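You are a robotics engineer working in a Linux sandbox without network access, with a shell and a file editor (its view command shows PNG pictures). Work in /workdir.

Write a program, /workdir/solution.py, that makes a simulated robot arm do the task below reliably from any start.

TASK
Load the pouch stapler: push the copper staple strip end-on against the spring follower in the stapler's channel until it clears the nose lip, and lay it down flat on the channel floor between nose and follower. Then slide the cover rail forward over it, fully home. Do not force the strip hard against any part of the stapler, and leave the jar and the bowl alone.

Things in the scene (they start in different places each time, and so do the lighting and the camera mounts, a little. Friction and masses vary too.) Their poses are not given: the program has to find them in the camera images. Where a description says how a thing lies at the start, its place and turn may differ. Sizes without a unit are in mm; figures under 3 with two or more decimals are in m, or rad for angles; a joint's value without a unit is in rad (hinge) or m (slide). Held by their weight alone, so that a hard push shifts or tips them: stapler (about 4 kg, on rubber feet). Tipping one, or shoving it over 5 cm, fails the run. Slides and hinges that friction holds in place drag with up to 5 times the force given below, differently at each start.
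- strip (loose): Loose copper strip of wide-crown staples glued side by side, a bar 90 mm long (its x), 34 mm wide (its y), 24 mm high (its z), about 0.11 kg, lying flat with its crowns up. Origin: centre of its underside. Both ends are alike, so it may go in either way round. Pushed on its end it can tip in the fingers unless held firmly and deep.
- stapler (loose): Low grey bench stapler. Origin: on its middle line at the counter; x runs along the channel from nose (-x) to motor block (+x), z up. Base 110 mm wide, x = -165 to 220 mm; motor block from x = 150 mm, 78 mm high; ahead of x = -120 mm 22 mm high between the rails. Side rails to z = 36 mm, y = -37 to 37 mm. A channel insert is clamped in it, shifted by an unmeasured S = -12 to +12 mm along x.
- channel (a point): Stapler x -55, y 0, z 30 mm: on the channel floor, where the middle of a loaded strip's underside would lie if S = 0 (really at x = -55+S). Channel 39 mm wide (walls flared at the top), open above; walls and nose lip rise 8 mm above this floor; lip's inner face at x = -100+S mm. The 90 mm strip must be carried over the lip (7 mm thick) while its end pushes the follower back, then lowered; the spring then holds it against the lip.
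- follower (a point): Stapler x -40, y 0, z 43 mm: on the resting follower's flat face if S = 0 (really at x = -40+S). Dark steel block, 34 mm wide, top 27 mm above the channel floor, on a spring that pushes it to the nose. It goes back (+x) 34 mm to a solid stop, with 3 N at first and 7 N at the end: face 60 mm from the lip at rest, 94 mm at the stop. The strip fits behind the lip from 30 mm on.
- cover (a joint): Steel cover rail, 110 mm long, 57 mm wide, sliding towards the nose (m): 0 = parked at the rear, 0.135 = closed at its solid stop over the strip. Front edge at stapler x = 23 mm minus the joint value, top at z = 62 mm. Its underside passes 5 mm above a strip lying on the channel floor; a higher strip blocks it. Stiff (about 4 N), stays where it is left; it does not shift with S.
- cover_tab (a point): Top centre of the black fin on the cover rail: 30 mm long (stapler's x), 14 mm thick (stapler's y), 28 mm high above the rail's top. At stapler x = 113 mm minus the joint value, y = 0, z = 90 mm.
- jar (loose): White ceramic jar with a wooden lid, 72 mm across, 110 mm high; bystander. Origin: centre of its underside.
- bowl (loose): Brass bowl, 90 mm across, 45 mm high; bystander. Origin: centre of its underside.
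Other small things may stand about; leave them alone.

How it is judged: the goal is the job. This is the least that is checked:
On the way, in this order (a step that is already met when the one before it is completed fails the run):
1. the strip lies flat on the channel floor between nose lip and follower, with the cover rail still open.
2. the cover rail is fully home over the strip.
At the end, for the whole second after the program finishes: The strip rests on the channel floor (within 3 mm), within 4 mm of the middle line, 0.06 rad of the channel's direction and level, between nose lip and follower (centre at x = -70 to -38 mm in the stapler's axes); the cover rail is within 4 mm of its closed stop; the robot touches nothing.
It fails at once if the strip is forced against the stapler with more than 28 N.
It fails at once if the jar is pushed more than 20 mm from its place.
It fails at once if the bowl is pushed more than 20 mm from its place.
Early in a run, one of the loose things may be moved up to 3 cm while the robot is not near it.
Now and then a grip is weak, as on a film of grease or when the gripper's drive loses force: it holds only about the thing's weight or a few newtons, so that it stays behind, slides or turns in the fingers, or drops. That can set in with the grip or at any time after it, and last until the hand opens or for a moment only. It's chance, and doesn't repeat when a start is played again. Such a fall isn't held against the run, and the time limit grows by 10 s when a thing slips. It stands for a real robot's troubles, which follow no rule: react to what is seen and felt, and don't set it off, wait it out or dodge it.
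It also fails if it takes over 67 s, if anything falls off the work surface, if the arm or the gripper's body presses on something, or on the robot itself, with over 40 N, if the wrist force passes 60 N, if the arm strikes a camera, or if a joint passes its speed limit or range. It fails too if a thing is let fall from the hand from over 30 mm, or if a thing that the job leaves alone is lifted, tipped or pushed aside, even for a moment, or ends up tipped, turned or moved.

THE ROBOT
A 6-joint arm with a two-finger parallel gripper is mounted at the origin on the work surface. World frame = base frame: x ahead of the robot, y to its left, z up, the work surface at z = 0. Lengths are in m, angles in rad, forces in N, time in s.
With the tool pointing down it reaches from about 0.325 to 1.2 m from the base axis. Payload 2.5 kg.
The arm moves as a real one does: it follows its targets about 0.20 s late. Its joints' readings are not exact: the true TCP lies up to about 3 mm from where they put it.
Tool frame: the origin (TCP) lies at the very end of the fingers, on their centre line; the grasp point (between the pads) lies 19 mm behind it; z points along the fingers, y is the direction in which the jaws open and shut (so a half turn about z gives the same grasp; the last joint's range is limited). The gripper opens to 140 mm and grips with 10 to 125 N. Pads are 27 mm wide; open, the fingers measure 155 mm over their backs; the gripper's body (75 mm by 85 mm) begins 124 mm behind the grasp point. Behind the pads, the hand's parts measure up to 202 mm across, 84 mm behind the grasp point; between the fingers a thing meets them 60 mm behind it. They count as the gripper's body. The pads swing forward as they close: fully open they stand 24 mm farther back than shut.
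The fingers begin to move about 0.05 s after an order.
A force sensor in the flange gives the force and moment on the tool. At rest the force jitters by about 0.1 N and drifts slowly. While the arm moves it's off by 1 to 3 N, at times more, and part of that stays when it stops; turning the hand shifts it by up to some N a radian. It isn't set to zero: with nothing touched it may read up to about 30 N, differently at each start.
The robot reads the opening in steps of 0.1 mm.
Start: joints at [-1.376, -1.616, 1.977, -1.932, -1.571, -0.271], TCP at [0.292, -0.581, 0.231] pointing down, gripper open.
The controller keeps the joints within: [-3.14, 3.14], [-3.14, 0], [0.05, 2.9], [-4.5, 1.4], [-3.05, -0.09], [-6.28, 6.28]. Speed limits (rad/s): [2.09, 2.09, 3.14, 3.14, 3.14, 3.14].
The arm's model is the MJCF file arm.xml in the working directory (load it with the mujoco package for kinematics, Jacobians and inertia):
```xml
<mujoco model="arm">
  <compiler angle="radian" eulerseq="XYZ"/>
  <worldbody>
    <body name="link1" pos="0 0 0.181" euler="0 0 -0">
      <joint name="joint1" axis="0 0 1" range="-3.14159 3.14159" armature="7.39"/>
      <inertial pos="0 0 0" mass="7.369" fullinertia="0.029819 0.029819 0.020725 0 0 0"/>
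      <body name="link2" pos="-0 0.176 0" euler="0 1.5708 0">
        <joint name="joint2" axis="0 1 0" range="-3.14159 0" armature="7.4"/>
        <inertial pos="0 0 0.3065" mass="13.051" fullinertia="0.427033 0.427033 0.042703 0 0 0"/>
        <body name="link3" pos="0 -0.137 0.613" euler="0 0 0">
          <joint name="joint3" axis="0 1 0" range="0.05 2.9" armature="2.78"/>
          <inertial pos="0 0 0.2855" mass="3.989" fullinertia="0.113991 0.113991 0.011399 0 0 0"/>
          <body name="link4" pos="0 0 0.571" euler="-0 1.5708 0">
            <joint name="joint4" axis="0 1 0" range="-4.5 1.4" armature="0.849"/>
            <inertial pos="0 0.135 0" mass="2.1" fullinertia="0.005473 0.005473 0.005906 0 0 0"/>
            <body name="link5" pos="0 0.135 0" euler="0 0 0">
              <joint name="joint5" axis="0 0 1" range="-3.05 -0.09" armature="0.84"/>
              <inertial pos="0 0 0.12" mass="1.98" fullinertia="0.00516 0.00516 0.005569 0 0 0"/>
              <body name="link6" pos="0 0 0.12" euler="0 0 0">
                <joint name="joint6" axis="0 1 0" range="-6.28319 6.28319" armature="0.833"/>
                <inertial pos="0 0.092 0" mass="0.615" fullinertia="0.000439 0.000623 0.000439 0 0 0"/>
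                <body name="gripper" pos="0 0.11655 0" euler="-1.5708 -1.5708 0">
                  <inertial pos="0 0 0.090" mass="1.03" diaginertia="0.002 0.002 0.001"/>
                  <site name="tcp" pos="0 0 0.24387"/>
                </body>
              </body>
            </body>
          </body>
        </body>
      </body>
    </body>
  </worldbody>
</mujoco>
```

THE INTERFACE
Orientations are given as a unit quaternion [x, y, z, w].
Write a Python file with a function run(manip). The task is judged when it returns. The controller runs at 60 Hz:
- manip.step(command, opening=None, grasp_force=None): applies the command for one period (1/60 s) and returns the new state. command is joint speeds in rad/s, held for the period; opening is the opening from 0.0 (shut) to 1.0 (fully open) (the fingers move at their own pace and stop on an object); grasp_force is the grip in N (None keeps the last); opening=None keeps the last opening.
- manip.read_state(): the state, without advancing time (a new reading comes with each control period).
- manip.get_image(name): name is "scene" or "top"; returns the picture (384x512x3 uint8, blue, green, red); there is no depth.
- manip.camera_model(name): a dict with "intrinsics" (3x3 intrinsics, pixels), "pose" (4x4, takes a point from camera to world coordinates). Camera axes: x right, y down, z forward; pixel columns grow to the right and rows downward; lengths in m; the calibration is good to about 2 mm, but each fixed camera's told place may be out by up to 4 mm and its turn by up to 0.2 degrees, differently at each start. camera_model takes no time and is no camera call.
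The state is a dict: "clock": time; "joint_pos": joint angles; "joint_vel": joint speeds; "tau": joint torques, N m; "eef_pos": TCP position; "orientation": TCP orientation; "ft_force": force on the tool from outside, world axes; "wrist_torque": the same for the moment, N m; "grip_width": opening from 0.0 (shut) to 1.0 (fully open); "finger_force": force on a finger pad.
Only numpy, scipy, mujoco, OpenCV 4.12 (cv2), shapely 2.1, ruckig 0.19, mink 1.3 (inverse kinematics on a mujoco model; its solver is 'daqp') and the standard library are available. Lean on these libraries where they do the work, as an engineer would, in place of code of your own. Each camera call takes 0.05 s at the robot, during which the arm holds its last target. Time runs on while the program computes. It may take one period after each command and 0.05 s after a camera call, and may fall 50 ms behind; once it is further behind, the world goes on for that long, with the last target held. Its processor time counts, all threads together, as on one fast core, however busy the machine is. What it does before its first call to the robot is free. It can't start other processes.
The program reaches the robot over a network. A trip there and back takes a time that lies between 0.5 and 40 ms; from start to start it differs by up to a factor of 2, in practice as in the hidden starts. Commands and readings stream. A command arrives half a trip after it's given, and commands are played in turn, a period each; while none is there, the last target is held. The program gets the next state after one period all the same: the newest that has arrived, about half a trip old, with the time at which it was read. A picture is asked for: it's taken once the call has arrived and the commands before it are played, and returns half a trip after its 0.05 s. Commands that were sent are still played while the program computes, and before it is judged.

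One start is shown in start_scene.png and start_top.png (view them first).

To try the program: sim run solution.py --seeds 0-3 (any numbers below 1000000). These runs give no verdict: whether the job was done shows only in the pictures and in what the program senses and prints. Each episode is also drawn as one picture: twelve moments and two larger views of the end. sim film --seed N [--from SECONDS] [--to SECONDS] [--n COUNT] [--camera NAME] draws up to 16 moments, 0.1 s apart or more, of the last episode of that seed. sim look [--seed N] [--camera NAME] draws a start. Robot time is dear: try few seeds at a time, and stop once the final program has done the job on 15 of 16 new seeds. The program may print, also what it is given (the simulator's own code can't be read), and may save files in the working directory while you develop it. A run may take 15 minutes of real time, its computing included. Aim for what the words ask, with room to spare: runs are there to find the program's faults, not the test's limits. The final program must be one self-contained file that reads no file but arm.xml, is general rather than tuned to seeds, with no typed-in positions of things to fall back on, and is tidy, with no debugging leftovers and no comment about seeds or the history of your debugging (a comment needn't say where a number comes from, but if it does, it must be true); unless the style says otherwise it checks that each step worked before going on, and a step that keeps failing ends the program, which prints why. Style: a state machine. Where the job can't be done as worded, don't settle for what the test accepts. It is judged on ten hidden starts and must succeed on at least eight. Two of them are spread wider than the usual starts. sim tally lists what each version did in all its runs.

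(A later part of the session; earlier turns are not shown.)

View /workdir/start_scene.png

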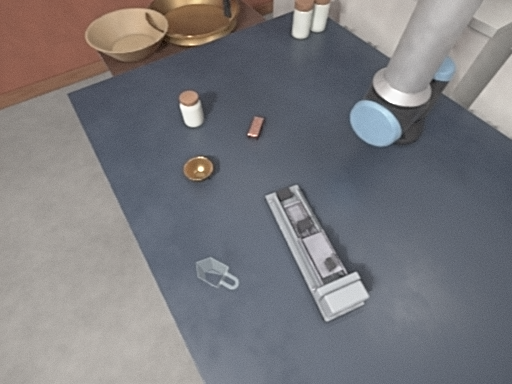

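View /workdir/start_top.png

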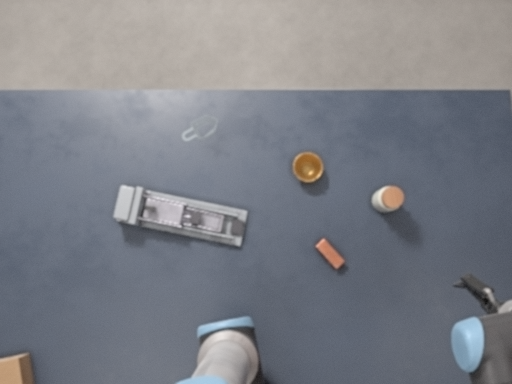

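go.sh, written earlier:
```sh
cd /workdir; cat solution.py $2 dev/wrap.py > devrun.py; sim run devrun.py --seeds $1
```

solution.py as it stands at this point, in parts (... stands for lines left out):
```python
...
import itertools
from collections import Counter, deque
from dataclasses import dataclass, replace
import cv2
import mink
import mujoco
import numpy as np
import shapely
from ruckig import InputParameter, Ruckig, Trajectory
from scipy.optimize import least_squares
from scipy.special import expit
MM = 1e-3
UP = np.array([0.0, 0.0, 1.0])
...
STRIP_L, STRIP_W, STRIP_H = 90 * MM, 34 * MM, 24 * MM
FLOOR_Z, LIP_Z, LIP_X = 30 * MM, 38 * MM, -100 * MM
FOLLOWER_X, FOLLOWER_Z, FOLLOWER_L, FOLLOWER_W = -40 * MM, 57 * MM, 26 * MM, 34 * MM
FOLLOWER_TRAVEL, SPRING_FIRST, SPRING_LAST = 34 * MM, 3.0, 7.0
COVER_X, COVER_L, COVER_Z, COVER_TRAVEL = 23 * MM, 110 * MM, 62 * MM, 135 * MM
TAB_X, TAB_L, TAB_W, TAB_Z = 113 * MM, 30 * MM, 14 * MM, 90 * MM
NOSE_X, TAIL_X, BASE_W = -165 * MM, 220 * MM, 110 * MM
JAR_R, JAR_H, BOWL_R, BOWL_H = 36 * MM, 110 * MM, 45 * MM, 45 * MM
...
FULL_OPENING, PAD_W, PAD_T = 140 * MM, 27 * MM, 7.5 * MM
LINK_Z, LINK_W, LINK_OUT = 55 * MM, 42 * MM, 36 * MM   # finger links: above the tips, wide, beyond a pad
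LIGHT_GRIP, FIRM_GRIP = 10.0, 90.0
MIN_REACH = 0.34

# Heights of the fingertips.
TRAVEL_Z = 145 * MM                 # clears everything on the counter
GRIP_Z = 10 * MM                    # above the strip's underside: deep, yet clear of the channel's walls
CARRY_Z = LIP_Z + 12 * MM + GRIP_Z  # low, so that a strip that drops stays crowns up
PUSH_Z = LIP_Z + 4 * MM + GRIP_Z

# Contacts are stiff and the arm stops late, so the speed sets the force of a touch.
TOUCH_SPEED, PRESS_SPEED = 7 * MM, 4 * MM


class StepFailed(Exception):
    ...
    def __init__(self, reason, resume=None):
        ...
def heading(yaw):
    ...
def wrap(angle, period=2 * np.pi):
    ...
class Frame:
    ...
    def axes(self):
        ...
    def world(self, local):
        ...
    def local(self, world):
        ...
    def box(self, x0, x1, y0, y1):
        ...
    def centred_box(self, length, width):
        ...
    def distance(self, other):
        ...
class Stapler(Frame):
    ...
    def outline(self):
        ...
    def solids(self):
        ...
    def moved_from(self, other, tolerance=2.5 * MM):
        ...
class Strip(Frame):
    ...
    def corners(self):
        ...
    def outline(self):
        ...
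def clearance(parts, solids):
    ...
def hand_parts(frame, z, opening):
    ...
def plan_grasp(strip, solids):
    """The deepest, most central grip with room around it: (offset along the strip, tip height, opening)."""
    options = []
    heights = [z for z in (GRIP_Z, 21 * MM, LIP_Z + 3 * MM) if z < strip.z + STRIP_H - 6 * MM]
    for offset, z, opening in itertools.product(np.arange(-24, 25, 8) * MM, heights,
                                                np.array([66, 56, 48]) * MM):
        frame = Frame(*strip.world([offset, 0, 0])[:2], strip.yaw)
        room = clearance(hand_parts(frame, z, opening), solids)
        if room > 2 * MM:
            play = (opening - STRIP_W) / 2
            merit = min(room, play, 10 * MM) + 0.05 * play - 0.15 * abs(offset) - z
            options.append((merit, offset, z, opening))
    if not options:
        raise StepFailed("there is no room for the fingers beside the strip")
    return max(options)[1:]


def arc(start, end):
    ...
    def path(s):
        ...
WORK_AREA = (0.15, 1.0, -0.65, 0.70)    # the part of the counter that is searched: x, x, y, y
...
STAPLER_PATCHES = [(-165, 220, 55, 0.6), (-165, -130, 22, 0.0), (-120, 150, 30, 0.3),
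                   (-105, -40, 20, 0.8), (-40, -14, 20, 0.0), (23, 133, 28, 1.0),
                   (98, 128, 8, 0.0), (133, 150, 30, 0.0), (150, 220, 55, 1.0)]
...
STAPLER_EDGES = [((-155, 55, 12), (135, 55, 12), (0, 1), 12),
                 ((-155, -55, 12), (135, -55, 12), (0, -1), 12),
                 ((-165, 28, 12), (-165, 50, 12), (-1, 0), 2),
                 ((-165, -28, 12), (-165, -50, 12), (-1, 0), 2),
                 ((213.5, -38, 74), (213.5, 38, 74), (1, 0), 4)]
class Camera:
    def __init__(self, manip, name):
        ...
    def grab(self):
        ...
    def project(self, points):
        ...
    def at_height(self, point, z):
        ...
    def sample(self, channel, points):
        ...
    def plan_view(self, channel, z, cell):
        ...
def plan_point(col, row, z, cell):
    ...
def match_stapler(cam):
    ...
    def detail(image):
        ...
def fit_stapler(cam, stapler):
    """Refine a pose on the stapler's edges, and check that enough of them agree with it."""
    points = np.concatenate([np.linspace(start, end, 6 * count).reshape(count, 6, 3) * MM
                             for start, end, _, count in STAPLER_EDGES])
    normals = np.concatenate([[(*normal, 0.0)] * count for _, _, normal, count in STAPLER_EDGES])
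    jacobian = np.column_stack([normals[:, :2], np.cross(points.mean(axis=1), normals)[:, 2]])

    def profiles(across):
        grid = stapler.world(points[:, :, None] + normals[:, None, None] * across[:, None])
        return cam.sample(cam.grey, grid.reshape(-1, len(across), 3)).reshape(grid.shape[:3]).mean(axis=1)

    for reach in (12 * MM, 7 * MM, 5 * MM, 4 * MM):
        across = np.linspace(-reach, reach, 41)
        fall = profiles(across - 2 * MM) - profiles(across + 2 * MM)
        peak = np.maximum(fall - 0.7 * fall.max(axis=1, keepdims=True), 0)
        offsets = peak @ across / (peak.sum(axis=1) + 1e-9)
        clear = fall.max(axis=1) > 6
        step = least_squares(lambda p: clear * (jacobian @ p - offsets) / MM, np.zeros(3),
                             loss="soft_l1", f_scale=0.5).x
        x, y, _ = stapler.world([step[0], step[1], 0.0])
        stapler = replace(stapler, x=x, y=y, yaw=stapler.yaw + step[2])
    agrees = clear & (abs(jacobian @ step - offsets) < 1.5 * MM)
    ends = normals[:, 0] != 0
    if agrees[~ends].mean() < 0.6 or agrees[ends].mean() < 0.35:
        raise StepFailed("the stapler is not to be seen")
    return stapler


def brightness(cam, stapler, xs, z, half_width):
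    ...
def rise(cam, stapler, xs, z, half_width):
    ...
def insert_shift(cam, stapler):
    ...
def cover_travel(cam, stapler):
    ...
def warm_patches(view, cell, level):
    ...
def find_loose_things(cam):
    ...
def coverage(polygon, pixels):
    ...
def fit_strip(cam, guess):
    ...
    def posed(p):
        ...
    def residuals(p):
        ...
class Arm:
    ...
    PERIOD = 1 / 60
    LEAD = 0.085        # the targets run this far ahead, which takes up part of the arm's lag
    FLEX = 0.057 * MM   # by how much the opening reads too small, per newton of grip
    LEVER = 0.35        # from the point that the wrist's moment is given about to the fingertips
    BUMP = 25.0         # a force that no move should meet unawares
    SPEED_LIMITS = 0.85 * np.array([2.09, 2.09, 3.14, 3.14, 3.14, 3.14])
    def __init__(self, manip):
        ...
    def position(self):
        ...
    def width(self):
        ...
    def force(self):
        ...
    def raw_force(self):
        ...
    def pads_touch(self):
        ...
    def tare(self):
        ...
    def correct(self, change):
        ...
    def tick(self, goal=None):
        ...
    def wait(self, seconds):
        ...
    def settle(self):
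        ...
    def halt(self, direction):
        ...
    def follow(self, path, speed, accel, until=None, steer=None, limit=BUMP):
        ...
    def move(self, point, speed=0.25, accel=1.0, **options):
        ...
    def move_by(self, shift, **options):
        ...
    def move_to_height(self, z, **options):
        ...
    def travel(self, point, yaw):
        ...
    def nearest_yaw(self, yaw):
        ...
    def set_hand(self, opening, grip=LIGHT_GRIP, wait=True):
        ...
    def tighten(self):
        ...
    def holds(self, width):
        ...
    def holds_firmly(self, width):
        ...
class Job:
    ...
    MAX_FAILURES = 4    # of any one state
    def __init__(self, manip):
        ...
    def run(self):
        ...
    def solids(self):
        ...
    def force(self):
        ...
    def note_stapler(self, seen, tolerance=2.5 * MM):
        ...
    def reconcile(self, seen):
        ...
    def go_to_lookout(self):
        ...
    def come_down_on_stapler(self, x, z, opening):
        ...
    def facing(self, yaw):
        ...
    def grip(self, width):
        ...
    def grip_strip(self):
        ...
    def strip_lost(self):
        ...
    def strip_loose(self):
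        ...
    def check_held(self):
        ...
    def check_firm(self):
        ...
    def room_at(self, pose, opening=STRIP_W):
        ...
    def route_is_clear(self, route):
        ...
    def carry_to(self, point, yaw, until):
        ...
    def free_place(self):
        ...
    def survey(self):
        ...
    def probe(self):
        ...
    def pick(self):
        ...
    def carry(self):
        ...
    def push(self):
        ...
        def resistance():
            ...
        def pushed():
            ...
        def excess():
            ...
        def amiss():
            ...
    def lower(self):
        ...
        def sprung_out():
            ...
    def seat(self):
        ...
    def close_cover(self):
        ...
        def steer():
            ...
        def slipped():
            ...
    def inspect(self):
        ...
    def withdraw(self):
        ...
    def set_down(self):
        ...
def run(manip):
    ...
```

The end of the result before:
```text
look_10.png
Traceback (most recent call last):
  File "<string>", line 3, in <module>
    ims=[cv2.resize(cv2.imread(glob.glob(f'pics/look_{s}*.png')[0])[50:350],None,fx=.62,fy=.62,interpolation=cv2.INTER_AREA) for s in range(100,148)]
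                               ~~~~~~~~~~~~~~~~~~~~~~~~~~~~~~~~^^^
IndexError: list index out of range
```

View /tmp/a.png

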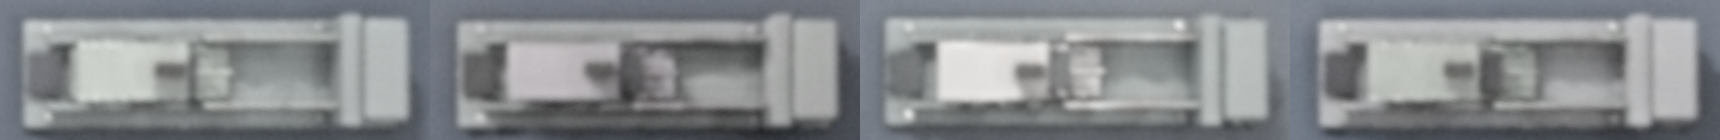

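```bash
cd /workdir; ls pics | grep -c look_; python -c "
import cv2,numpy as np,glob
ims=[cv2.resize(cv2.imread(f'pics/look_{s}.png')[50:350],None,fx=.62,fy=.62,interpolation=cv2.INTER_AREA) for s in range(9,57)]
cv2.imwrite('/tmp/a.png',np.vstack([np.hstack(ims[i:i+6]) for i in range(0,48,6)]))"
```

View /tmp/a.png

```text
56
```

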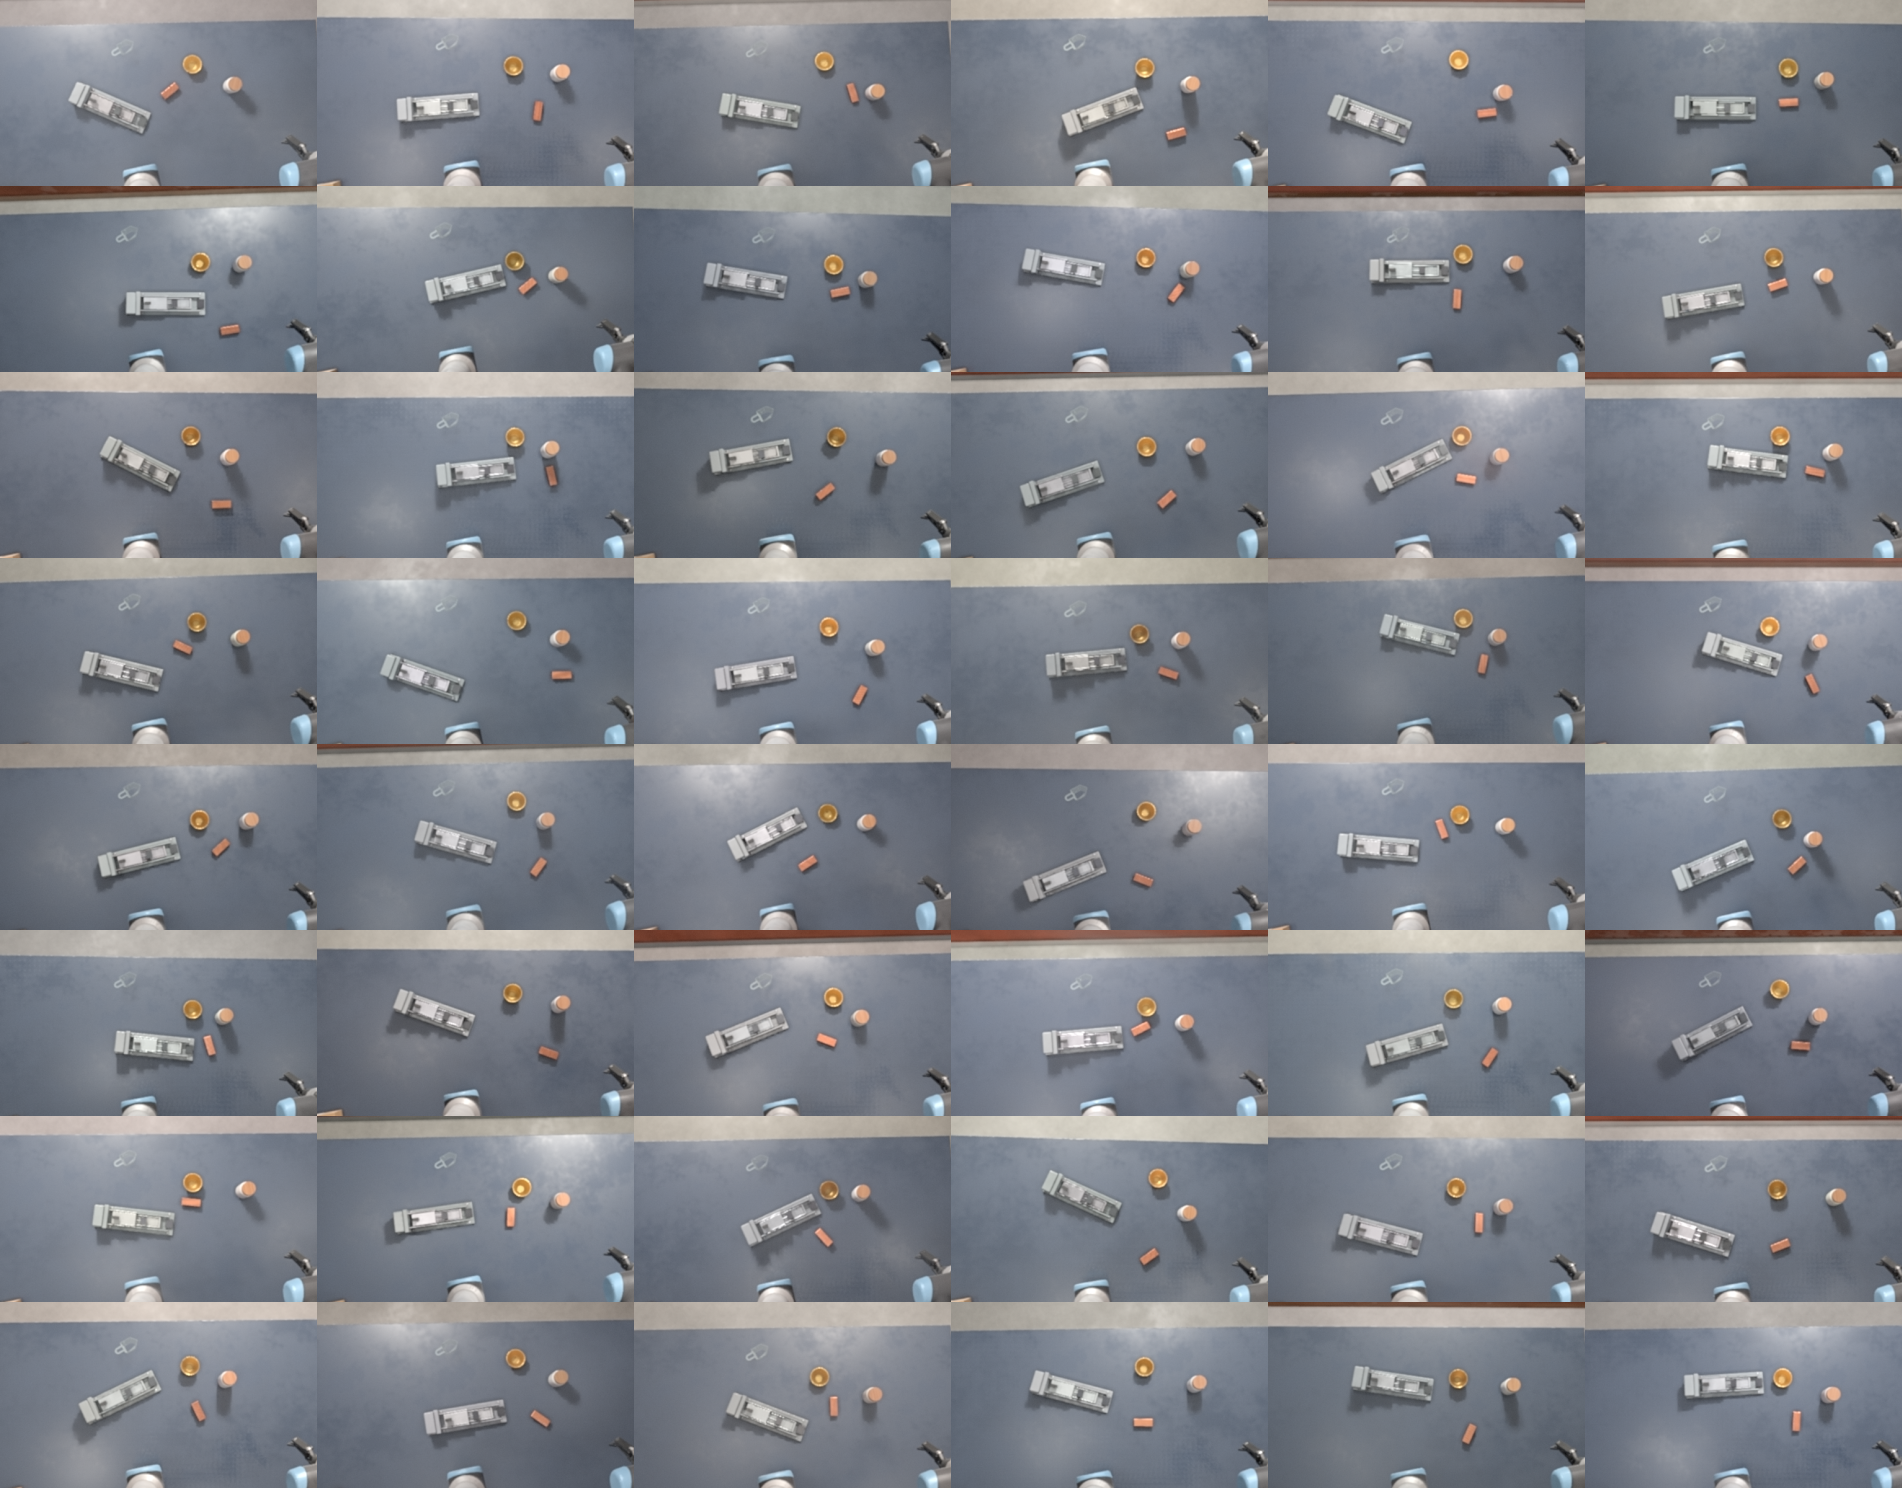

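```bash
cd /workdir; cat > dev/tv3.py <<'E'
import sys,pickle; sys.path.insert(0,'/workdir')
from solution import *
cams=[pickle.load(open(f'data/s{s}.pkl','rb'))['top_cam'] for s in range(16)]
cam=sorted(cams,key=lambda c:c['pose'][2,3])[8]
class M:
    def camera_model(s,n): return cam
    def get_image(s,n): return s.im
m=M(); top=Camera(m,'top')
for s in range(100,148):
    m.im=cv2.imread(f'pics/look_{s-91}.png'); top.grab(); r=match_stapler(top)
    try: st=fit_stapler(top,r); ok='ok'
    except StepFailed: st=r; ok='FAIL'
    g,by=find_loose_things(top); a,q=fit_strip(top,g)
    try:
        o,z,w=plan_grasp(a,st.solids()+by); room=clearance(hand_parts(Frame(*a.world([o,0,0])[:2],a.yaw),z,w),st.solids()+by)
    except StepFailed: o=z=w=room=np.nan
    print(s,ok,round(np.degrees(st.yaw)),round(q,2),sorted(h for _,h in by),'off %.0f z %.0f open %.0f room %.0f'%(o*1e3,z*1e3,w*1e3,room*1e3),'r %.2f'%np.hypot(a.x,a.y))
E
python dev/tv3.py
```

```text
100 ok 68 0.93 [0.045, 0.11] off 0 z 10 open 66 room 107 r 0.62
101 FAIL 96 0.95 [0.045, 0.11] off 0 z 10 open 66 room 136 r 0.62
102 ok 81 0.96 [0.045, 0.11] off -24 z 10 open 56 room 7 r 0.69
103 FAIL 112 0.92 [0.045, 0.11] off 0 z 10 open 66 room 135 r 0.55
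104 FAIL 72 0.94 [0.045, 0.11] off 0 z 10 open 66 room 23 r 0.61
105 FAIL 92 0.94 [0.045, 0.11] off 0 z 10 open 66 room 80 r 0.62
106 FAIL 92 0.94 [0.045, 0.11] off 0 z 10 open 66 room 108 r 0.53
107 ok 104 0.94 [0.045, 0.11] off 0 z 10 open 66 room 49 r 0.64
108 FAIL 80 0.94 [0.045, 0.11] off 0 z 10 open 66 room 50 r 0.60
109 FAIL 80 0.95 [0.045, 0.11] off 0 z 10 open 66 room 63 r 0.65
110 FAIL 92 0.95 [0.045, 0.11] off 0 z 10 open 66 room 71 r 0.54
111 ok 101 0.92 [0.045, 0.11] off 0 z 10 open 66 room 46 r 0.61
112 FAIL 64 0.95 [0.045, 0.11] off 0 z 10 open 66 room 120 r 0.54
113 ok 97 0.95 [0.045, 0.11] off 0 z 10 open 66 room 67 r 0.69
114 FAIL 100 0.95 [0.045, 0.11] off 0 z 10 open 66 room 181 r 0.51
115 FAIL 108 0.95 [0.045, 0.11] off 0 z 10 open 66 room 186 r 0.54
116 FAIL 116 0.95 [0.045, 0.11] off 0 z 10 open 66 room 81 r 0.59
117 FAIL 84 0.96 [0.045, 0.11] off 0 z 10 open 66 room 13 r 0.69
118 ok 77 0.95 [0.045, 0.11] off 0 z 10 open 66 room 52 r 0.64
119 FAIL 72 0.95 [0.045, 0.11] off 0 z 10 open 66 room 68 r 0.67
120 ok 100 0.96 [0.045, 0.11] off 0 z 10 open 66 room 172 r 0.54
121 ok 96 0.96 [0.045, 0.11] off 0 z 10 open 66 room 59 r 0.59
122 ok 77 0.96 [0.045, 0.11] off 0 z 10 open 66 room 78 r 0.63
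123 ok 74 0.96 [0.045, 0.11] off 0 z 10 open 66 room 117 r 0.58
124 FAIL 104 0.95 [0.045, 0.11] off 0 z 10 open 66 room 85 r 0.65
125 FAIL 76 0.96 [0.045, 0.11] off 0 z 10 open 66 room 140 r 0.57
126 ok 118 0.93 [0.045, 0.11] off 0 z 10 open 66 room 120 r 0.49
127 ok 113 0.94 [0.045, 0.11] off 0 z 10 open 66 room 167 r 0.44
128 ok 86 0.95 [0.045, 0.11] off 0 z 10 open 66 room 21 r 0.65
129 ok 114 0.94 [0.045, 0.11] off 0 z 10 open 66 room 75 r 0.55
130 ok 85 0.95 [0.045, 0.11] off 0 z 10 open 66 room 33 r 0.57
131 ok 72 0.95 [0.045, 0.11] off 0 z 10 open 66 room 131 r 0.61
132 FAIL 112 0.95 [0.045, 0.11] off 0 z 10 open 66 room 83 r 0.56
133 ok 96 0.93 [0.045, 0.11] off 0 z 10 open 66 room 25 r 0.61
134 FAIL 108 0.96 [0.045, 0.11] off 0 z 10 open 66 room 170 r 0.56
135 FAIL 116 0.91 [0.045, 0.11] off 0 z 10 open 66 room 51 r 0.59
136 FAIL 84 0.95 [0.045, 0.11] off 0 z 10 open 56 room 12 r 0.67
137 ok 99 0.95 [0.045, 0.11] off 0 z 10 open 66 room 88 r 0.60
138 ok 116 0.95 [0.045, 0.11] off 0 z 10 open 66 room 87 r 0.50
139 ok 66 0.95 [0.045, 0.11] off 0 z 10 open 66 room 199 r 0.44
140 FAIL 76 0.95 [0.045, 0.11] off 0 z 10 open 66 room 30 r 0.61
141 FAIL 72 0.92 [0.045, 0.11] off 0 z 10 open 66 room 184 r 0.48
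142 FAIL 116 0.95 [0.045, 0.11] off 0 z 10 open 66 room 93 r 0.58
143 FAIL 100 0.95 [0.045, 0.11] off 0 z 10 open 66 room 98 r 0.61
144 ok 70 0.95 [0.045, 0.11] off 0 z 10 open 66 room 77 r 0.60
145 FAIL 76 0.93 [0.045, 0.11] off 0 z 10 open 66 room 162 r 0.51
146 FAIL 80 0.95 [0.045, 0.11] off 0 z 10 open 66 room 194 r 0.48
147 ok 95 0.95 [0.045, 0.11] off 0 z 10 open 66 room 102 r 0.56
```

```bash
cd /workdir; cat > dev/tv4.py <<'E'
import sys,pickle,copy; sys.path.insert(0,'/workdir')
import solution
from solution import *
cams=[pickle.load(open(f'data/s{s}.pkl','rb'))['top_cam'] for s in range(16)]
print('heights',np.round([c['pose'][2,3] for c in cams],2))
class M:
    def camera_model(s,n): return s.cam
    def get_image(s,n): return s.im
def passes(cam,im,dzs):
    m=M(); m.cam=copy.deepcopy(cam); m.im=im; out=[]
    top=Camera(m,'top'); top.grab(); r=match_stapler(top); z=top.place[2]; px=top.project(r.world([0,0,.04]))
    for dz in dzs:
        top.place[2]=z; p=r.world([0,0,.04]); top.place=p+(np.array([*cam['pose'][:3,3]])-p)*(1+dz/1.55)
        try: fit_stapler(top,r); out.append('#')
        except StepFailed: out.append('.')
    return ''.join(out),top
dz=np.arange(-.08,.081,.005)
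for s in range(16): print(s,passes(cams[s],pickle.load(open(f'data/s{s}.pkl','rb'))['top'][0],dz)[0])
cam=sorted(cams,key=lambda c:c['pose'][2,3])[8]; n=0; D=[]
for s in range(9,57):
    o,top=passes(cam,cv2.imread(f'pics/look_{s}.png'),dz); n+='#' in o
    g,by=find_loose_things(top); D.append([p.centroid.distance(shapely.Point(g.x,g.y)) for p,h in sorted(by,key=lambda b:b[1])])
print(n,'of 48 pass at some camera height'); print(np.round(np.sort(D,axis=0)[:6].T*1e3))
E
python dev/tv4.py
```

```text
heights [1.6  1.57 1.6  1.6  1.59 1.6  1.59 1.58 1.59 1.6  1.61 1.61 1.59 1.6
 1.6  1.59]
0 .............####.............#..
1 ............#####................
2 ............######...............
3 .............#####...............
4 ..............#####..............
5 ..............#####..............
6 .............#####...............
7 .............#####...............
8 ..............#####..............
9 ............######...............
10 .............#####...............
11 ..............#####..............
12 .............#####...............
13 ............#####................
14 ..............######.............
15 .............#####...............
48 of 48 pass at some camera height
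[[ 98. 113. 116. 140. 143. 144.]
 [105. 123. 128. 131. 131. 140.]]
```

```bash
cd /workdir; sed -i 's/abs(jacobian @ step - offsets) < 1.5 \* MM/abs(jacobian @ step - offsets) < 2.5 * MM/' solution.py; bash dev/go.sh 102; bash dev/go.sh 136 dev/h_weak_lower.py; bash dev/go.sh 117 dev/h_drop_nose.py; sed -n '/^class Job/,$p' solution.py
```

```text
seed 102: ran (11.68 s, 0.13 s of it while the program computed)
  peaks (forces smoothed over 0.04 s; joint_speed as a share of its limit): {'wrist_N': 12.5, 'joint_speed': 0.67}
  printed:
    0.0 s survey | 0.1 s probe | 7.4 s survey | 9.5 s pick off [ 4.6 -4. -1.3] S 2.5 cov 4.0 | failed: there is no room for the fingers beside the strip | 9.5 s survey | 9.8 s pick off [ 4.6 -4. -1.3] S 2.5 cov 4.0 | failed: there is no room for the fingers beside the strip | 9.8 s survey | 10.1 s pick off [ 4.6 -4. -1.3] S 2.5 cov 4.0 | failed: there is no room for the fingers beside the strip | 10.1 s survey | 10.3 s pick off [ 4.6 -4. -1.3] S 2.5 cov 4.0 | failed: there is no room for the fingers beside the strip | Giving up: 'pick' keeps failing: there is no room for the fingers beside the strip
    logs/18905125.pkl
seed 102 drawn, picture: /workdir/pics/film_36_102.png
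1 run
seed 136: ran (63.53 s, 0.07 s of it while the program computed)
  peaks (forces smoothed over 0.04 s; joint_speed as a share of its limit): {'wrist_N': 16.52, 'joint_speed': 0.65}
  printed:
    0.0 s survey | 0.1 s probe | failed: the follower is not where it was seen | 3.2 s survey | 5.2 s probe | 12.5 s survey | 14.5 s pick off [ 4.6 -3.3 -1.3] S 5.5 cov 4.5 | 18.3 s carry | failed: the grip has weakened | 19.0 s set_down | failed: the strip is no longer in the fingers | 19.5 s survey | 21.4 s pick off [ 4.6 -3.3 -1.3] S 5.5 cov 4.5 | 25.2 s carry | 27.2 s push | 31.9 s lower | failed: the strip did not go down into the channel | 32.6 s withdraw | 35.2 s set_down | 39.9 s carry | 42.0 s push | 46.7 s lower | 50.8 s seat | 53.6 s close_cover | 60.1 s inspect | The strip is loaded and the cover rail is home. cover 136.5
    logs/19008423.pkl
seed 136 drawn, picture: /workdir/pics/film_37_136.png
1 run
seed 117: ran (52.73 s, 0.05 s of it while the program computed)
  peaks (forces smoothed over 0.04 s; joint_speed as a share of its limit): {'wrist_N': 21.42, 'joint_speed': 0.68}
  printed:
    0.0 s survey | 0.1 s probe | 7.3 s survey | 9.3 s probe | 16.5 s survey | 18.4 s pick off [ 3.8 2. -1.9] S -1.0 cov 2.5 | 22.1 s carry | failed: the grip has weakened | 23.9 s set_down | failed: the strip is no longer in the fingers | 23.9 s survey | 25.7 s pick off [ 3.8 2. -1.9] S -1.0 cov 2.5 | 29.4 s carry | 31.3 s push | 36.0 s lower | 40.0 s seat | 42.8 s close_cover | 49.4 s inspect | The strip is loaded and the cover rail is home. cover 136.0
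    logs/19091817.pkl
seed 117 drawn, picture: /workdir/pics/film_38_117.png
1 run
class Job:
    """Each state is a method that checks its own work and returns the next state."""

    MAX_FAILURES = 4    # of any one state

    def __init__(self, manip):
        self.arm = Arm(manip)
        self.top, self.side = Camera(manip, "top"), Camera(manip, "scene")
        self.lookout = self.arm.goal.copy()     # here the arm hides nothing from the cameras
        self.stapler = self.strip = self.side_view = self.first_place = None
        self.bystanders = []
        self.calibrated = False
        self.grip_offset = 0.0                  # from the fingers to the strip's middle, along the hand's x
        self.offset_known = True
        self.seat_refused = False

    def run(self):
        recovery = {self.survey: self.survey, self.probe: self.survey, self.pick: self.survey,
                    self.carry: self.set_down, self.push: self.withdraw, self.lower: self.withdraw,
                    self.seat: self.survey, self.close_cover: self.inspect, self.inspect: self.inspect,
                    self.withdraw: self.set_down, self.set_down: self.set_down}
        failures, state = Counter(), self.survey
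        while state:
            print(f"{self.arm.state['clock']:5.1f} s  {state.__name__}")
            try:
                state = state()
            except StepFailed as failure:
                print(f"         failed: {failure}")
                failures[state] += 1
                if failures[state] >= self.MAX_FAILURES:
                    print(f"Giving up: '{state.__name__}' keeps failing: {failure}")
                    return
                state = failure.resume or recovery[state]
        print("The strip is loaded and the cover rail is home.")

    # ------------------------------------------------ helpers

    def solids(self):
        return self.stapler.solids() + self.bystanders

    def force(self):
        """Force on the fingertips in the stapler's axes."""
        return self.arm.force @ self.stapler.axes

    def note_stapler(self, seen, tolerance=2.5 * MM):
        if seen.moved_from(self.stapler, tolerance):
            self.stapler = replace(self.stapler, x=seen.x, y=seen.y, yaw=seen.yaw)

    def reconcile(self, seen):
        """The stapler was moved either before the probe or after it.  False if there is no telling which.

        After a long move, only one of the two leaves an offset that the camera's error can explain.
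        """
        follower = [FOLLOWER_X + self.stapler.shift, 0, 0]
        step = seen.world(follower) - self.stapler.world(follower)
        if_after, if_before = (np.hypot(*(self.arm.offset + s)[:2]) for s in (0.0, step))
        if min(if_after, if_before) > 10 * MM or max(if_after, if_before) < 15 * MM:
            return False
        if if_before < if_after:
            self.arm.correct(step)
        return True

    def go_to_lookout(self):
        arm = self.arm
        if np.linalg.norm(arm.goal[:2] - self.lookout[:2]) > 0.05:
            if arm.pads_touch():
                arm.set_hand(arm.width + 14 * MM)
            arm.travel(self.lookout, arm.goal[3])
        arm.wait(0.1)

    def come_down_on_stapler(self, x, z, opening):
        """Bring the empty hand to a place on the stapler's middle line."""
        arm, point = self.arm, self.stapler.world([x, 0, z])
        arm.set_hand(opening, wait=False)
        arm.travel(point, arm.nearest_yaw(self.stapler.yaw))
        arm.settle()
        if arm.move(point, until=arm.pads_touch) is not None:
            raise StepFailed("the fingers met something on the way down")

    def facing(self, yaw):
        """+1 if a hand with this heading has its x towards the stapler's rear, else -1."""
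        return np.sign(np.cos(yaw - self.stapler.yaw))

    def grip(self, width):
        """Close the fingers firmly on a thing of this width; a grip that stays weak is taken afresh."""
        arm = self.arm
        arm.settle()
        for _ in range(3):
            arm.set_hand(0.0)
            if not arm.holds(width):
                return False
            height = arm.goal[2]
            arm.tighten()
            if arm.holds_firmly(width):
                return True
            arm.set_hand(width + 6 * MM)
            arm.move_to_height(height)
        return False

    def grip_strip(self):
        if not self.grip(STRIP_W):
            raise StepFailed(f"no firm grip on the strip at an opening of {self.arm.width / MM:.0f} mm",
                             self.survey)

    def strip_lost(self):
        return not self.arm.holds(STRIP_W)

    def strip_loose(self):
        return not self.arm.holds_firmly(STRIP_W)

    def check_held(self):
        if self.strip_lost():
            raise StepFailed("the strip is no longer in the fingers", self.survey)

    def check_firm(self):
        self.check_held()
        if self.strip_loose():
            raise StepFailed("the grip has weakened")

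    def room_at(self, pose, opening=STRIP_W):
        """Gap between the hand with its strip and the things around it."""
        x, y, z, yaw = pose
        hand = Frame(x, y, yaw)
        strip = Strip(*hand.world([self.grip_offset, 0, 0])[:2], yaw)
        return clearance([(strip.outline(), z - GRIP_Z - 6 * MM), *hand_parts(hand, z, opening)], self.solids())

    def route_is_clear(self, route):
        """A route may start close to a thing, but has to draw away from it."""
        poses = (arc(a, b)(s) for a, b in itertools.pairwise(route) for s in np.linspace(0.05, 1, 20))
        return all(self.room_at(p) > min(10 * MM, 0.3 * np.linalg.norm((p - route[0])[:2])) for p in poses)

    def carry_to(self, point, yaw, until):
        """Take the strip to a place at carrying height: low if there is room, else over everything."""
        arm = self.arm
        start, end = np.array([*arm.goal[:2], CARRY_Z, arm.goal[3]]), np.array([*point[:2], CARRY_Z, yaw])
        sidesteps = [start + [*(0.06 * heading(a)[:2, 0]), 0, 0] for a in np.arange(6) * np.pi / 3]
        sidesteps = sorted((p for p in sidesteps if np.hypot(*p[:2]) > MIN_REACH),
                           key=lambda p: np.linalg.norm(p - end))
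        high = np.array([0, 0, TRAVEL_Z - CARRY_Z, 0])
        routes = ([start, end], *([start, p, end] for p in sidesteps))
        for pose in next(filter(self.route_is_clear, routes), [start + high, end + high, end]):
            if arm.follow(arc(arm.goal, pose), 0.3, 0.7, until=until) is not None:
                self.check_firm()

    def free_place(self):
        """The nearest place to lay the strip down: on the way back to where it lay, or around there."""
        here, first = self.arm.goal[:2], np.array([self.first_place.x, self.first_place.y])
        around = sorted(itertools.product(np.linspace(-0.1, 0.1, 11), repeat=2), key=np.linalg.norm)
        for place in (*np.linspace(here, first, 15), *(first + around)):
            room = 5 * MM if np.array_equal(place, here) and self.offset_known else 35 * MM
            pose = [*place, GRIP_Z, self.arm.goal[3]]
            if np.hypot(*place) > MIN_REACH and self.room_at(pose, STRIP_W + 14 * MM) > room:
                return place
        raise StepFailed("there is no free place to lay the strip down")

    # ------------------------------------------------ states

    def survey(self):
        """Find everything from the lookout, and decide what the strip needs."""
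        self.go_to_lookout()
        self.top.grab()
        stapler = fit_stapler(self.top, match_stapler(self.top))
        strip, self.bystanders = find_loose_things(self.top)
        if self.calibrated and self.first_place is None and stapler.moved_from(self.stapler):
            self.calibrated = self.reconcile(stapler)
        if not self.calibrated:
            self.stapler = replace(stapler, shift=insert_shift(self.top, stapler),
                                   cover=cover_travel(self.top, stapler))
            return self.probe
        self.note_stapler(stapler)
        if strip is None:
            raise StepFailed("the strip is not to be seen")

        middle = shapely.Point(strip.x, strip.y)
        strip.z = max((h for solid, h in self.stapler.solids()[:2] if solid.contains(middle)), default=0.0)
        self.strip, quality = fit_strip(self.top, strip)
        if quality < 0.6:
            raise StepFailed("the strip is not clearly seen")
        self.first_place = self.first_place or self.strip
        self.side.grab()
        side_view, quality = fit_strip(self.side, self.strip)
        self.side_view = side_view if quality > 0.85 else None

        x, y, _ = self.stapler.local([self.strip.x, self.strip.y, 0])
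        in_channel = abs(x - (LIP_X + self.stapler.shift + STRIP_L / 2)) < 4 * MM and abs(y) < 4 * MM
        return self.seat if in_channel and not self.seat_refused else self.pick

    def probe(self):
        """Touch the follower's face, side and top to tie the arm's readings to the picture."""
        arm, stapler = self.arm, self.stapler
        along, across = stapler.axes.T[:2]
        face = FOLLOWER_X + stapler.shift
        self.calibrated = False
        arm.correct(-arm.offset)

        self.come_down_on_stapler(face - PAD_W / 2 - 45 * MM, LIP_Z + 8 * MM, 0.0)
        touch = arm.move_by(along * 65 * MM, speed=50 * MM, until=arm.pads_touch)
        error = np.inf if touch is None else face - PAD_W / 2 - stapler.local(touch)[0]
        if abs(error) > 18 * MM:
            arm.move_by(-along * 10 * MM)
            raise StepFailed("the follower is not where it was seen")
        arm.correct(along * error)

        arm.move(stapler.world([face - PAD_W / 2 - 3 * MM, 0, arm.goal[2]]))
        arm.set_hand(FOLLOWER_W + 28 * MM)
        if arm.move(stapler.world([face + FOLLOWER_L / 2 - 3 * MM, 0, arm.goal[2]]), speed=0.1,
                    until=arm.pads_touch) is not None:
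            arm.move_by(-along * 15 * MM)
            raise StepFailed("the fingers did not pass the follower's sides")
        arm.wait(0.2)
        arm.tare()
        while not arm.pads_touch() and abs(self.force()[1]) < 0.7:
            if arm.opening < FOLLOWER_W - 6 * MM:
                raise StepFailed("the follower is not between the fingers")
            arm.opening -= 30 * MM * arm.PERIOD
            arm.tick()
        gap, side = max(arm.width - FOLLOWER_W, 0.0) / 2, np.sign(self.force()[1])
        arm.set_hand(arm.width + 8 * MM)
        arm.correct(-across * side * gap)

        arm.move_to_height(FOLLOWER_Z + 7 * MM)
        arm.set_hand(0.0, wait=False)
        arm.move(stapler.world([face + FOLLOWER_L / 2, 0, FOLLOWER_Z + 5 * MM]), speed=0.03)
        arm.set_hand(0.0)
        touch = arm.move_to_height(FOLLOWER_Z - 5 * MM, speed=TOUCH_SPEED, until=arm.pads_touch)
        if touch is None:
            raise StepFailed("the follower's top was not felt")
        arm.correct(UP * (FOLLOWER_Z - touch[2]))
        arm.move_by(UP * 3 * MM)
        self.calibrated = True
        return self.survey

    def pick(self):
        """Grip the strip across its width."""
        arm, strip = self.arm, self.strip
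        offset, z, opening = plan_grasp(strip, self.solids())
        point, yaw = strip.world([offset, 0, z]), arm.nearest_yaw(strip.yaw)
        lies_flat = strip.outline().disjoint(self.stapler.outline())
        arm.set_hand(opening, wait=False)
        arm.travel(point, yaw)
        arm.settle()
        if lies_flat and self.side_view:
            self.side.grab()
            now, quality = fit_strip(self.side, self.side_view)
            if quality < 0.6 or now.distance(self.side_view) > 5 * MM:
                raise StepFailed("the strip has moved since it was seen")

        touch = arm.move_to_height(strip.z + STRIP_H + (6 if lies_flat else 18) * MM, until=arm.pads_touch)
        if touch is None:
            touch = arm.move_to_height(z, speed=(40 if lies_flat else 20) * MM, until=arm.pads_touch)
        if touch is not None:
            arm.move_by(UP * 2 * MM)
            if touch[2] > strip.z + STRIP_H - 8 * MM:
                raise StepFailed("the fingers met something on the way down")
        self.grip_strip()
        self.grip_offset = -offset * np.sign(np.cos(yaw - strip.yaw))
        self.offset_known, self.seat_refused = True, False
        return self.carry if lies_flat and z == GRIP_Z and touch is None else self.set_down

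    def carry(self):
        """Bring the strip over the nose lip, in line with the channel."""
        arm = self.arm
        arm.move_to_height(CARRY_Z, speed=0.12, accel=0.6, until=self.strip_loose)
        self.check_firm()
        self.top.grab()
        try:
            self.note_stapler(fit_stapler(self.top, match_stapler(self.top)), 7 * MM)
        except StepFailed:
            pass    # the arm hides it; the push still checks the follower's place by touch

        yaw = arm.nearest_yaw(self.stapler.yaw)
        ahead = STRIP_L / 2 + self.grip_offset * self.facing(yaw)
        point = self.stapler.world([FOLLOWER_X + self.stapler.shift - ahead - 18 * MM, 0, 0])
        self.carry_to(point, yaw, until=self.strip_loose)
        return self.push

    def push(self):
        """Push the follower back to its stop with the strip's end."""
        arm, stapler = self.arm, self.stapler
        along = stapler.axes[:, 0]
        arm.wait(0.3)
        arm.tare()
        if arm.move_to_height(PUSH_Z, speed=TOUCH_SPEED,
                              until=lambda: self.force()[2] > 5 or self.strip_loose()) is not None:
            self.check_firm()
            raise StepFailed("the strip hangs too low in the fingers")

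        def resistance():
            return -self.force()[0]

        touch = arm.move_by(along * 28 * MM, speed=30 * MM, accel=0.3,
                            until=lambda: resistance() > SPRING_FIRST / 2 or self.strip_loose())
        self.check_firm()
        if touch is None:
            raise StepFailed("the strip did not meet the follower")

        def pushed():
            return (arm.position - touch) @ along

        def excess():
            share = np.clip(pushed() / FOLLOWER_TRAVEL, 0, 1)
            return resistance() - SPRING_FIRST - share * (SPRING_LAST - SPRING_FIRST)

        def amiss():
            return excess() > 4 or (pushed() > 4 * MM and excess() < -1) or self.strip_loose()

        end = arm.goal[:3] + along * (FOLLOWER_TRAVEL + (touch - arm.goal[:3]) @ along)
        if arm.move(end - along * 3 * MM, speed=30 * MM, accel=0.3, until=amiss) is not None:
            self.check_firm()
            raise StepFailed(f"the follower did not give way as a spring does, {pushed() / MM:.0f} mm in")
        spring = resistance()
        stop = arm.move(end + along * 4 * MM, speed=TOUCH_SPEED,
                        until=lambda: resistance() > max(spring, SPRING_LAST) + 2.5 or self.strip_loose())
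        self.check_firm()
        if stop is None:
            raise StepFailed("the follower's stop was not felt: the strip slides in the fingers")
        arm.move_by(along * ((stop - arm.goal[:3]) @ along - 1.2 * MM), speed=20 * MM)
        return self.lower

    def lower(self):
        """Lay the strip on the channel floor, and let the spring bring it against the lip."""
        arm, stapler = self.arm, self.stapler
        along, across = stapler.axes.T[:2]
        floor = FLOOR_Z + GRIP_Z

        def sprung_out():
            return self.force()[0] > -SPRING_LAST / 2 and arm.position[2] > LIP_Z + GRIP_Z

        landing = arm.move_to_height(floor - 2 * MM, speed=PRESS_SPEED,
                                     until=lambda: self.force()[2] > 7 or sprung_out() or self.strip_lost(),
                                     steer=lambda: across * self.force()[1] * 0.3 * MM)
        self.check_held()
        if landing is not None:
            arm.move_to_height(landing[2] + 0.4 * MM, speed=20 * MM)
            if landing[2] > floor + 5.5 * MM:
                raise StepFailed("the strip did not go down into the channel")
        if arm.move_by(-along * 6 * MM, speed=TOUCH_SPEED, until=lambda: self.force()[0] > 0) is None:
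            raise StepFailed("the lip does not hold the strip")
        arm.set_hand(STRIP_W + 14 * MM)
        return self.seat

    def seat(self):
        """Press the strip down with the shut fingers, and check the height of its top."""
        arm, top = self.arm, FLOOR_Z + STRIP_H
        middle = LIP_X + self.stapler.shift + STRIP_L / 2
        point = self.stapler.world([middle, 0, top + 10 * MM])
        self.seat_refused = True
        if np.linalg.norm(arm.goal[:2] - point[:2]) > 40 * MM:
            self.come_down_on_stapler(middle, top + 14 * MM, 0.0)
        else:
            arm.move_to_height(point[2])
            arm.set_hand(0.0, wait=False)
            arm.move(point, speed=0.1)
            arm.set_hand(0.0)
        arm.tare()
        arm.move_to_height(top + 2 * MM, speed=1.5 * TOUCH_SPEED, until=arm.pads_touch)
        touch = arm.move_to_height(top - 3 * MM, speed=0.75 * PRESS_SPEED,
                                   until=lambda: arm.pads_touch() and self.force()[2] > 6)
        arm.move_by(UP * 4 * MM)
        if touch is None or abs(touch[2] - top) > 1.8 * MM:
            raise StepFailed("the strip does not lie flat on the channel floor")
        return self.close_cover

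    def close_cover(self):
        """Grip the fin and slide the cover to its stop, bearing down so that the stapler stays put."""
        arm, stapler = self.arm, self.stapler
        along, across = stapler.axes.T[:2]
        point = stapler.world([TAB_X - stapler.cover - 2 * MM, 0, TAB_Z + 12 * MM])
        if np.linalg.norm(arm.goal[:2] - point[:2]) > 0.25:
            arm.travel(point, arm.nearest_yaw(stapler.yaw))
        arm.move_to_height(point[2])
        arm.set_hand(TAB_W + 26 * MM, wait=False)
        arm.move(point)
        arm.set_hand(TAB_W + 26 * MM)
        if arm.move_to_height(COVER_Z + 5 * MM, speed=0.08, until=arm.pads_touch) is not None:
            raise StepFailed("the fingers met something beside the fin")
        arm.wait(0.2)
        arm.tare()
        if not self.grip(TAB_W):
            raise StepFailed("no firm grip on the fin")
        drags = [0.0]

        def steer():
            drag, side, down = self.force()
            sink = 0.0 if arm.position[2] < COVER_Z - 2 * MM else 4 + np.clip(drag, 6, 20) - down
            return (across * side - UP * sink) * 0.3 * MM

        def slipped():
            drags.append(self.force()[0])
            return not arm.holds_firmly(TAB_W)

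        arm.move_by(-along * max(COVER_TRAVEL - stapler.cover - 6 * MM, MM), speed=80 * MM, accel=0.25,
                    until=slipped, steer=steer, limit=45)
        drag = np.median(drags)
        stop = arm.move_by(-along * 20 * MM, speed=TOUCH_SPEED, steer=steer, limit=45,
                           until=lambda: slipped() or self.force()[0] > drag + 5)
        held = arm.holds_firmly(TAB_W)
        arm.set_hand(TAB_W + 20 * MM)
        if stop is None or not held:
            raise StepFailed("the cover's stop was not felt")
        return self.inspect

    def inspect(self):
        """From the lookout, check that the cover is home."""
        self.go_to_lookout()
        self.top.grab()
        stapler = fit_stapler(self.top, self.stapler)
        self.stapler = replace(stapler, cover=cover_travel(self.top, stapler))
        short = COVER_TRAVEL - self.stapler.cover
        if short > 1.5 * MM:
            raise StepFailed(f"the cover is {short / MM:.0f} mm short of home", self.close_cover)
        return None

    def withdraw(self):
        """Back out until the follower is at rest, and renew the grip while the lip bears the strip."""
        arm, stapler = self.arm, self.stapler
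        along = stapler.axes[:, 0]
        against_follower = FOLLOWER_X + stapler.shift - STRIP_L / 2     # x of the middle of a strip there
        self.check_held()
        arm.move_to_height(max(arm.goal[2], PUSH_Z), speed=30 * MM)
        middle = stapler.local(arm.goal[:3])[0] + self.grip_offset * self.facing(arm.goal[3])
        self.offset_known = middle < against_follower + 4 * MM
        if self.force()[0] < -SPRING_FIRST / 2:
            free = arm.move_by(-along * (FOLLOWER_TRAVEL + 4 * MM), speed=30 * MM, accel=0.3,
                               until=lambda: self.force()[0] > -0.7 or self.strip_lost())
            middle, self.offset_known = against_follower, free is not None
        self.check_held()
        arm.move_to_height(LIP_Z + GRIP_Z - 2 * MM, speed=TOUCH_SPEED, until=lambda: self.force()[2] > 3)
        arm.set_hand(STRIP_W + 8 * MM)
        arm.move(stapler.world([min(middle, against_follower), 0, LIP_Z + 6 * MM]), speed=60 * MM)
        self.grip_offset = 0.0
        self.grip_strip()
        return self.set_down

    def set_down(self):
        """Lay the strip on a free part of the counter, and grip it afresh: level, deep and in the middle."""
        arm = self.arm
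        self.check_held()
        place = self.free_place()
        if not np.array_equal(place, arm.goal[:2]):
            self.carry_to(place, arm.goal[3], until=self.strip_lost)
        arm.move_to_height(min(arm.goal[2], GRIP_Z + 22 * MM), speed=0.1)
        self.check_held()
        arm.set_hand(STRIP_W - 1 * MM)      # a light hold lets a tilted strip swing level as it lands
        arm.tare()
        arm.move_to_height(4 * MM, speed=18 * MM, until=lambda: arm.force[2] > 6)
        arm.set_hand(STRIP_W + 14 * MM)
        if not self.offset_known:
            return self.survey
        arm.move(Frame(*arm.goal[[0, 1, 3]]).world([self.grip_offset, 0, GRIP_Z]), speed=30 * MM)
        self.grip_offset = 0.0
        self.grip_strip()
        return self.carry


def run(manip):
    Job(manip).run()
```

```bash
cd /workdir; python - <<'E'
s=open('solution.py').read()
def rep(a,b):
    global s
    assert s.count(a)==1,(s.count(a),a)
    s=s.replace(a,b)
rep('''    """The deepest, most central grip with room around it: (offset along the strip, tip height, opening)."""''',
'''    """The deepest, most central grip across the strip that has room around it, or None.

    A grip is (offset along the strip, height of the fingertips, opening).
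    """''')
rep("        if room > 2 * MM:\n","        if room > 4 * MM:\n")
rep('''    if not options:
        raise StepFailed("there is no room for the fingers beside the strip")
    return max(options)[1:]
''','''    return max(options)[1:] if options else None


def plan_fetch(strip, solids, opening):
    """A short step into the open for a strip that is held by its ends, or None."""
    def room(step, turn, gap):
        moved = replace(strip, x=strip.x + step[0], y=strip.y + step[1])
        hand = Frame(moved.x, moved.y, moved.yaw + turn)
        return clearance([(moved.outline(), 0.0), *hand_parts(hand, GRIP_Z, gap)], solids)

    steps = [50 * MM * heading(angle)[:, 0] for angle in np.arange(12) * np.pi / 6]
    steps = [step for step in steps if np.hypot(strip.x + step[0], strip.y + step[1]) > MIN_REACH
             and all(room(s * step, np.pi / 2, opening) > 3 * MM for s in np.linspace(0, 1, 6))]
    return max(steps, key=lambda step: room(step, 0.0, 2 * STRIP_W), default=None)
''')
rep("# low, so that a strip that drops stays crowns up","# low, so that a strip that drops is likely to stay crowns up")
rep("self.pick: self.survey,\n","self.pick: self.survey,\n                    self.fetch: self.survey,\n")
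a=s.index("        recovery = {"); b=s.index("        failures, state")
s=s[:a]+'''        recovery = {self.survey: self.survey, self.probe: self.survey, self.fetch: self.survey,
                    self.pick: self.survey, self.carry: self.set_down, self.push: self.withdraw,
                    self.lower: self.withdraw, self.seat: self.survey, self.close_cover: self.inspect,
                    self.inspect: self.inspect, self.withdraw: self.set_down, self.set_down: self.set_down}
'''+s[b:]
rep('''    def facing(self, yaw):''','''    def strip_lies_flat(self):
        return self.strip.outline().disjoint(self.stapler.outline())

    def come_down_on_strip(self, point, yaw, opening):
        """Bring the open fingers down around the strip.  False if they were stopped short of `point`."""
        arm, top, flat = self.arm, self.strip.z + STRIP_H, self.strip_lies_flat()
        arm.set_hand(opening, wait=False)
        arm.travel(point, yaw)
        arm.settle()
        if flat and self.side_view:
            self.side.grab()
            now, quality = fit_strip(self.side, self.side_view)
            if quality < 0.6 or now.distance(self.side_view) > 5 * MM:
                raise StepFailed("the strip has moved since it was seen")
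        touch = arm.move_to_height(top + (6 if flat else 18) * MM, until=arm.pads_touch)
        if touch is None:
            touch = arm.move_to_height(point[2], speed=(40 if flat else 20) * MM, until=arm.pads_touch)
        if touch is not None:
            arm.move_by(UP * 2 * MM)
            if touch[2] > top - 8 * MM:
                raise StepFailed("the fingers met something on the way down")
        return touch is None

    def facing(self, yaw):''')
a=s.index('    def pick('); b=s.index('    def carry(')
s=s[:a]+'''    def pick(self):
        """Grip the strip across its width."""
        grasp = plan_grasp(self.strip, self.solids())
        if grasp is None:
            return self.fetch
        offset, z, opening = grasp
        yaw = self.arm.nearest_yaw(self.strip.yaw)
        reached = self.come_down_on_strip(self.strip.world([offset, 0, z]), yaw, opening)
        self.grip_strip()
        self.grip_offset = -offset * np.sign(np.cos(yaw - self.strip.yaw))
        self.offset_known, self.seat_refused = True, False
        return self.carry if reached and z == GRIP_Z and self.strip_lies_flat() else self.set_down

    def fetch(self):
        """The strip has no room beside it: take it by its ends and move it into the open."""
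        arm, strip = self.arm, self.strip
        opening, z = STRIP_L + 22 * MM, 4 * MM      # this far open, the tips stand well back
        step = plan_fetch(strip, self.solids(), opening) if self.strip_lies_flat() else None
        if step is None:
            raise StepFailed("there is no room for the fingers around the strip")
        self.come_down_on_strip(strip.world([0, 0, z]), arm.nearest_yaw(strip.yaw + np.pi / 2), opening)
        arm.settle()
        arm.set_hand(STRIP_L - 4 * MM)
        if not (arm.pads_touch() and arm.holds(STRIP_L)):
            raise StepFailed("the strip's ends are not between the fingers")
        arm.move_by(UP * 3 * MM)
        arm.move_by(step, speed=0.1)
        arm.set_hand(opening)
        return self.survey

'''+s[b:]
rep('''        arm.move(Frame(*arm.goal[[0, 1, 3]]).world([self.grip_offset, 0, GRIP_Z]), speed=30 * MM)
''','''        middle = Frame(*arm.goal[[0, 1, 3]]).world([self.grip_offset, 0, GRIP_Z])
        if arm.move(middle, speed=30 * MM, until=arm.pads_touch) is not None:
            raise StepFailed("the fingers met something beside the strip", self.survey)
''')
rep('''    def come_down_on_stapler(self, x, z, opening):
        """Bring the empty hand to a place on the stapler's middle line."""
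        arm, point = self.arm, self.stapler.world([x, 0, z])
        arm.set_hand(opening, wait=False)''','''    def come_down_on_stapler(self, x, z):
        """Bring the shut fingers to a place on the stapler's middle line."""
        arm, point = self.arm, self.stapler.world([x, 0, z])
        arm.set_hand(0.0, wait=False)''')
rep("LIP_Z + 8 * MM, 0.0)","LIP_Z + 8 * MM)")
rep("top + 14 * MM, 0.0)","top + 14 * MM)")
open('solution.py','w').write(s)
E
bash dev/go.sh 102
```

```text
seed 102: ran (44.0 s, 0.05 s of it while the program computed)
  peaks (forces smoothed over 0.04 s; joint_speed as a share of its limit): {'wrist_N': 25.17, 'joint_speed': 0.84}
  printed:
    0.0 s survey | 0.1 s probe | 7.4 s survey | 9.5 s pick off [ 4.6 -4. -1.3] S 2.5 cov 4.0 | 9.5 s fetch | 14.1 s survey | 15.9 s pick off [ 4.6 -4. -1.3] S 2.5 cov 4.0 | 19.9 s carry | 22.4 s push | 27.1 s lower | 31.1 s seat | 33.9 s close_cover | 40.6 s inspect | The strip is loaded and the cover rail is home. cover 136.0
    logs/19221496.pkl
seed 102 drawn, picture: /workdir/pics/film_39_102.png
1 run
```

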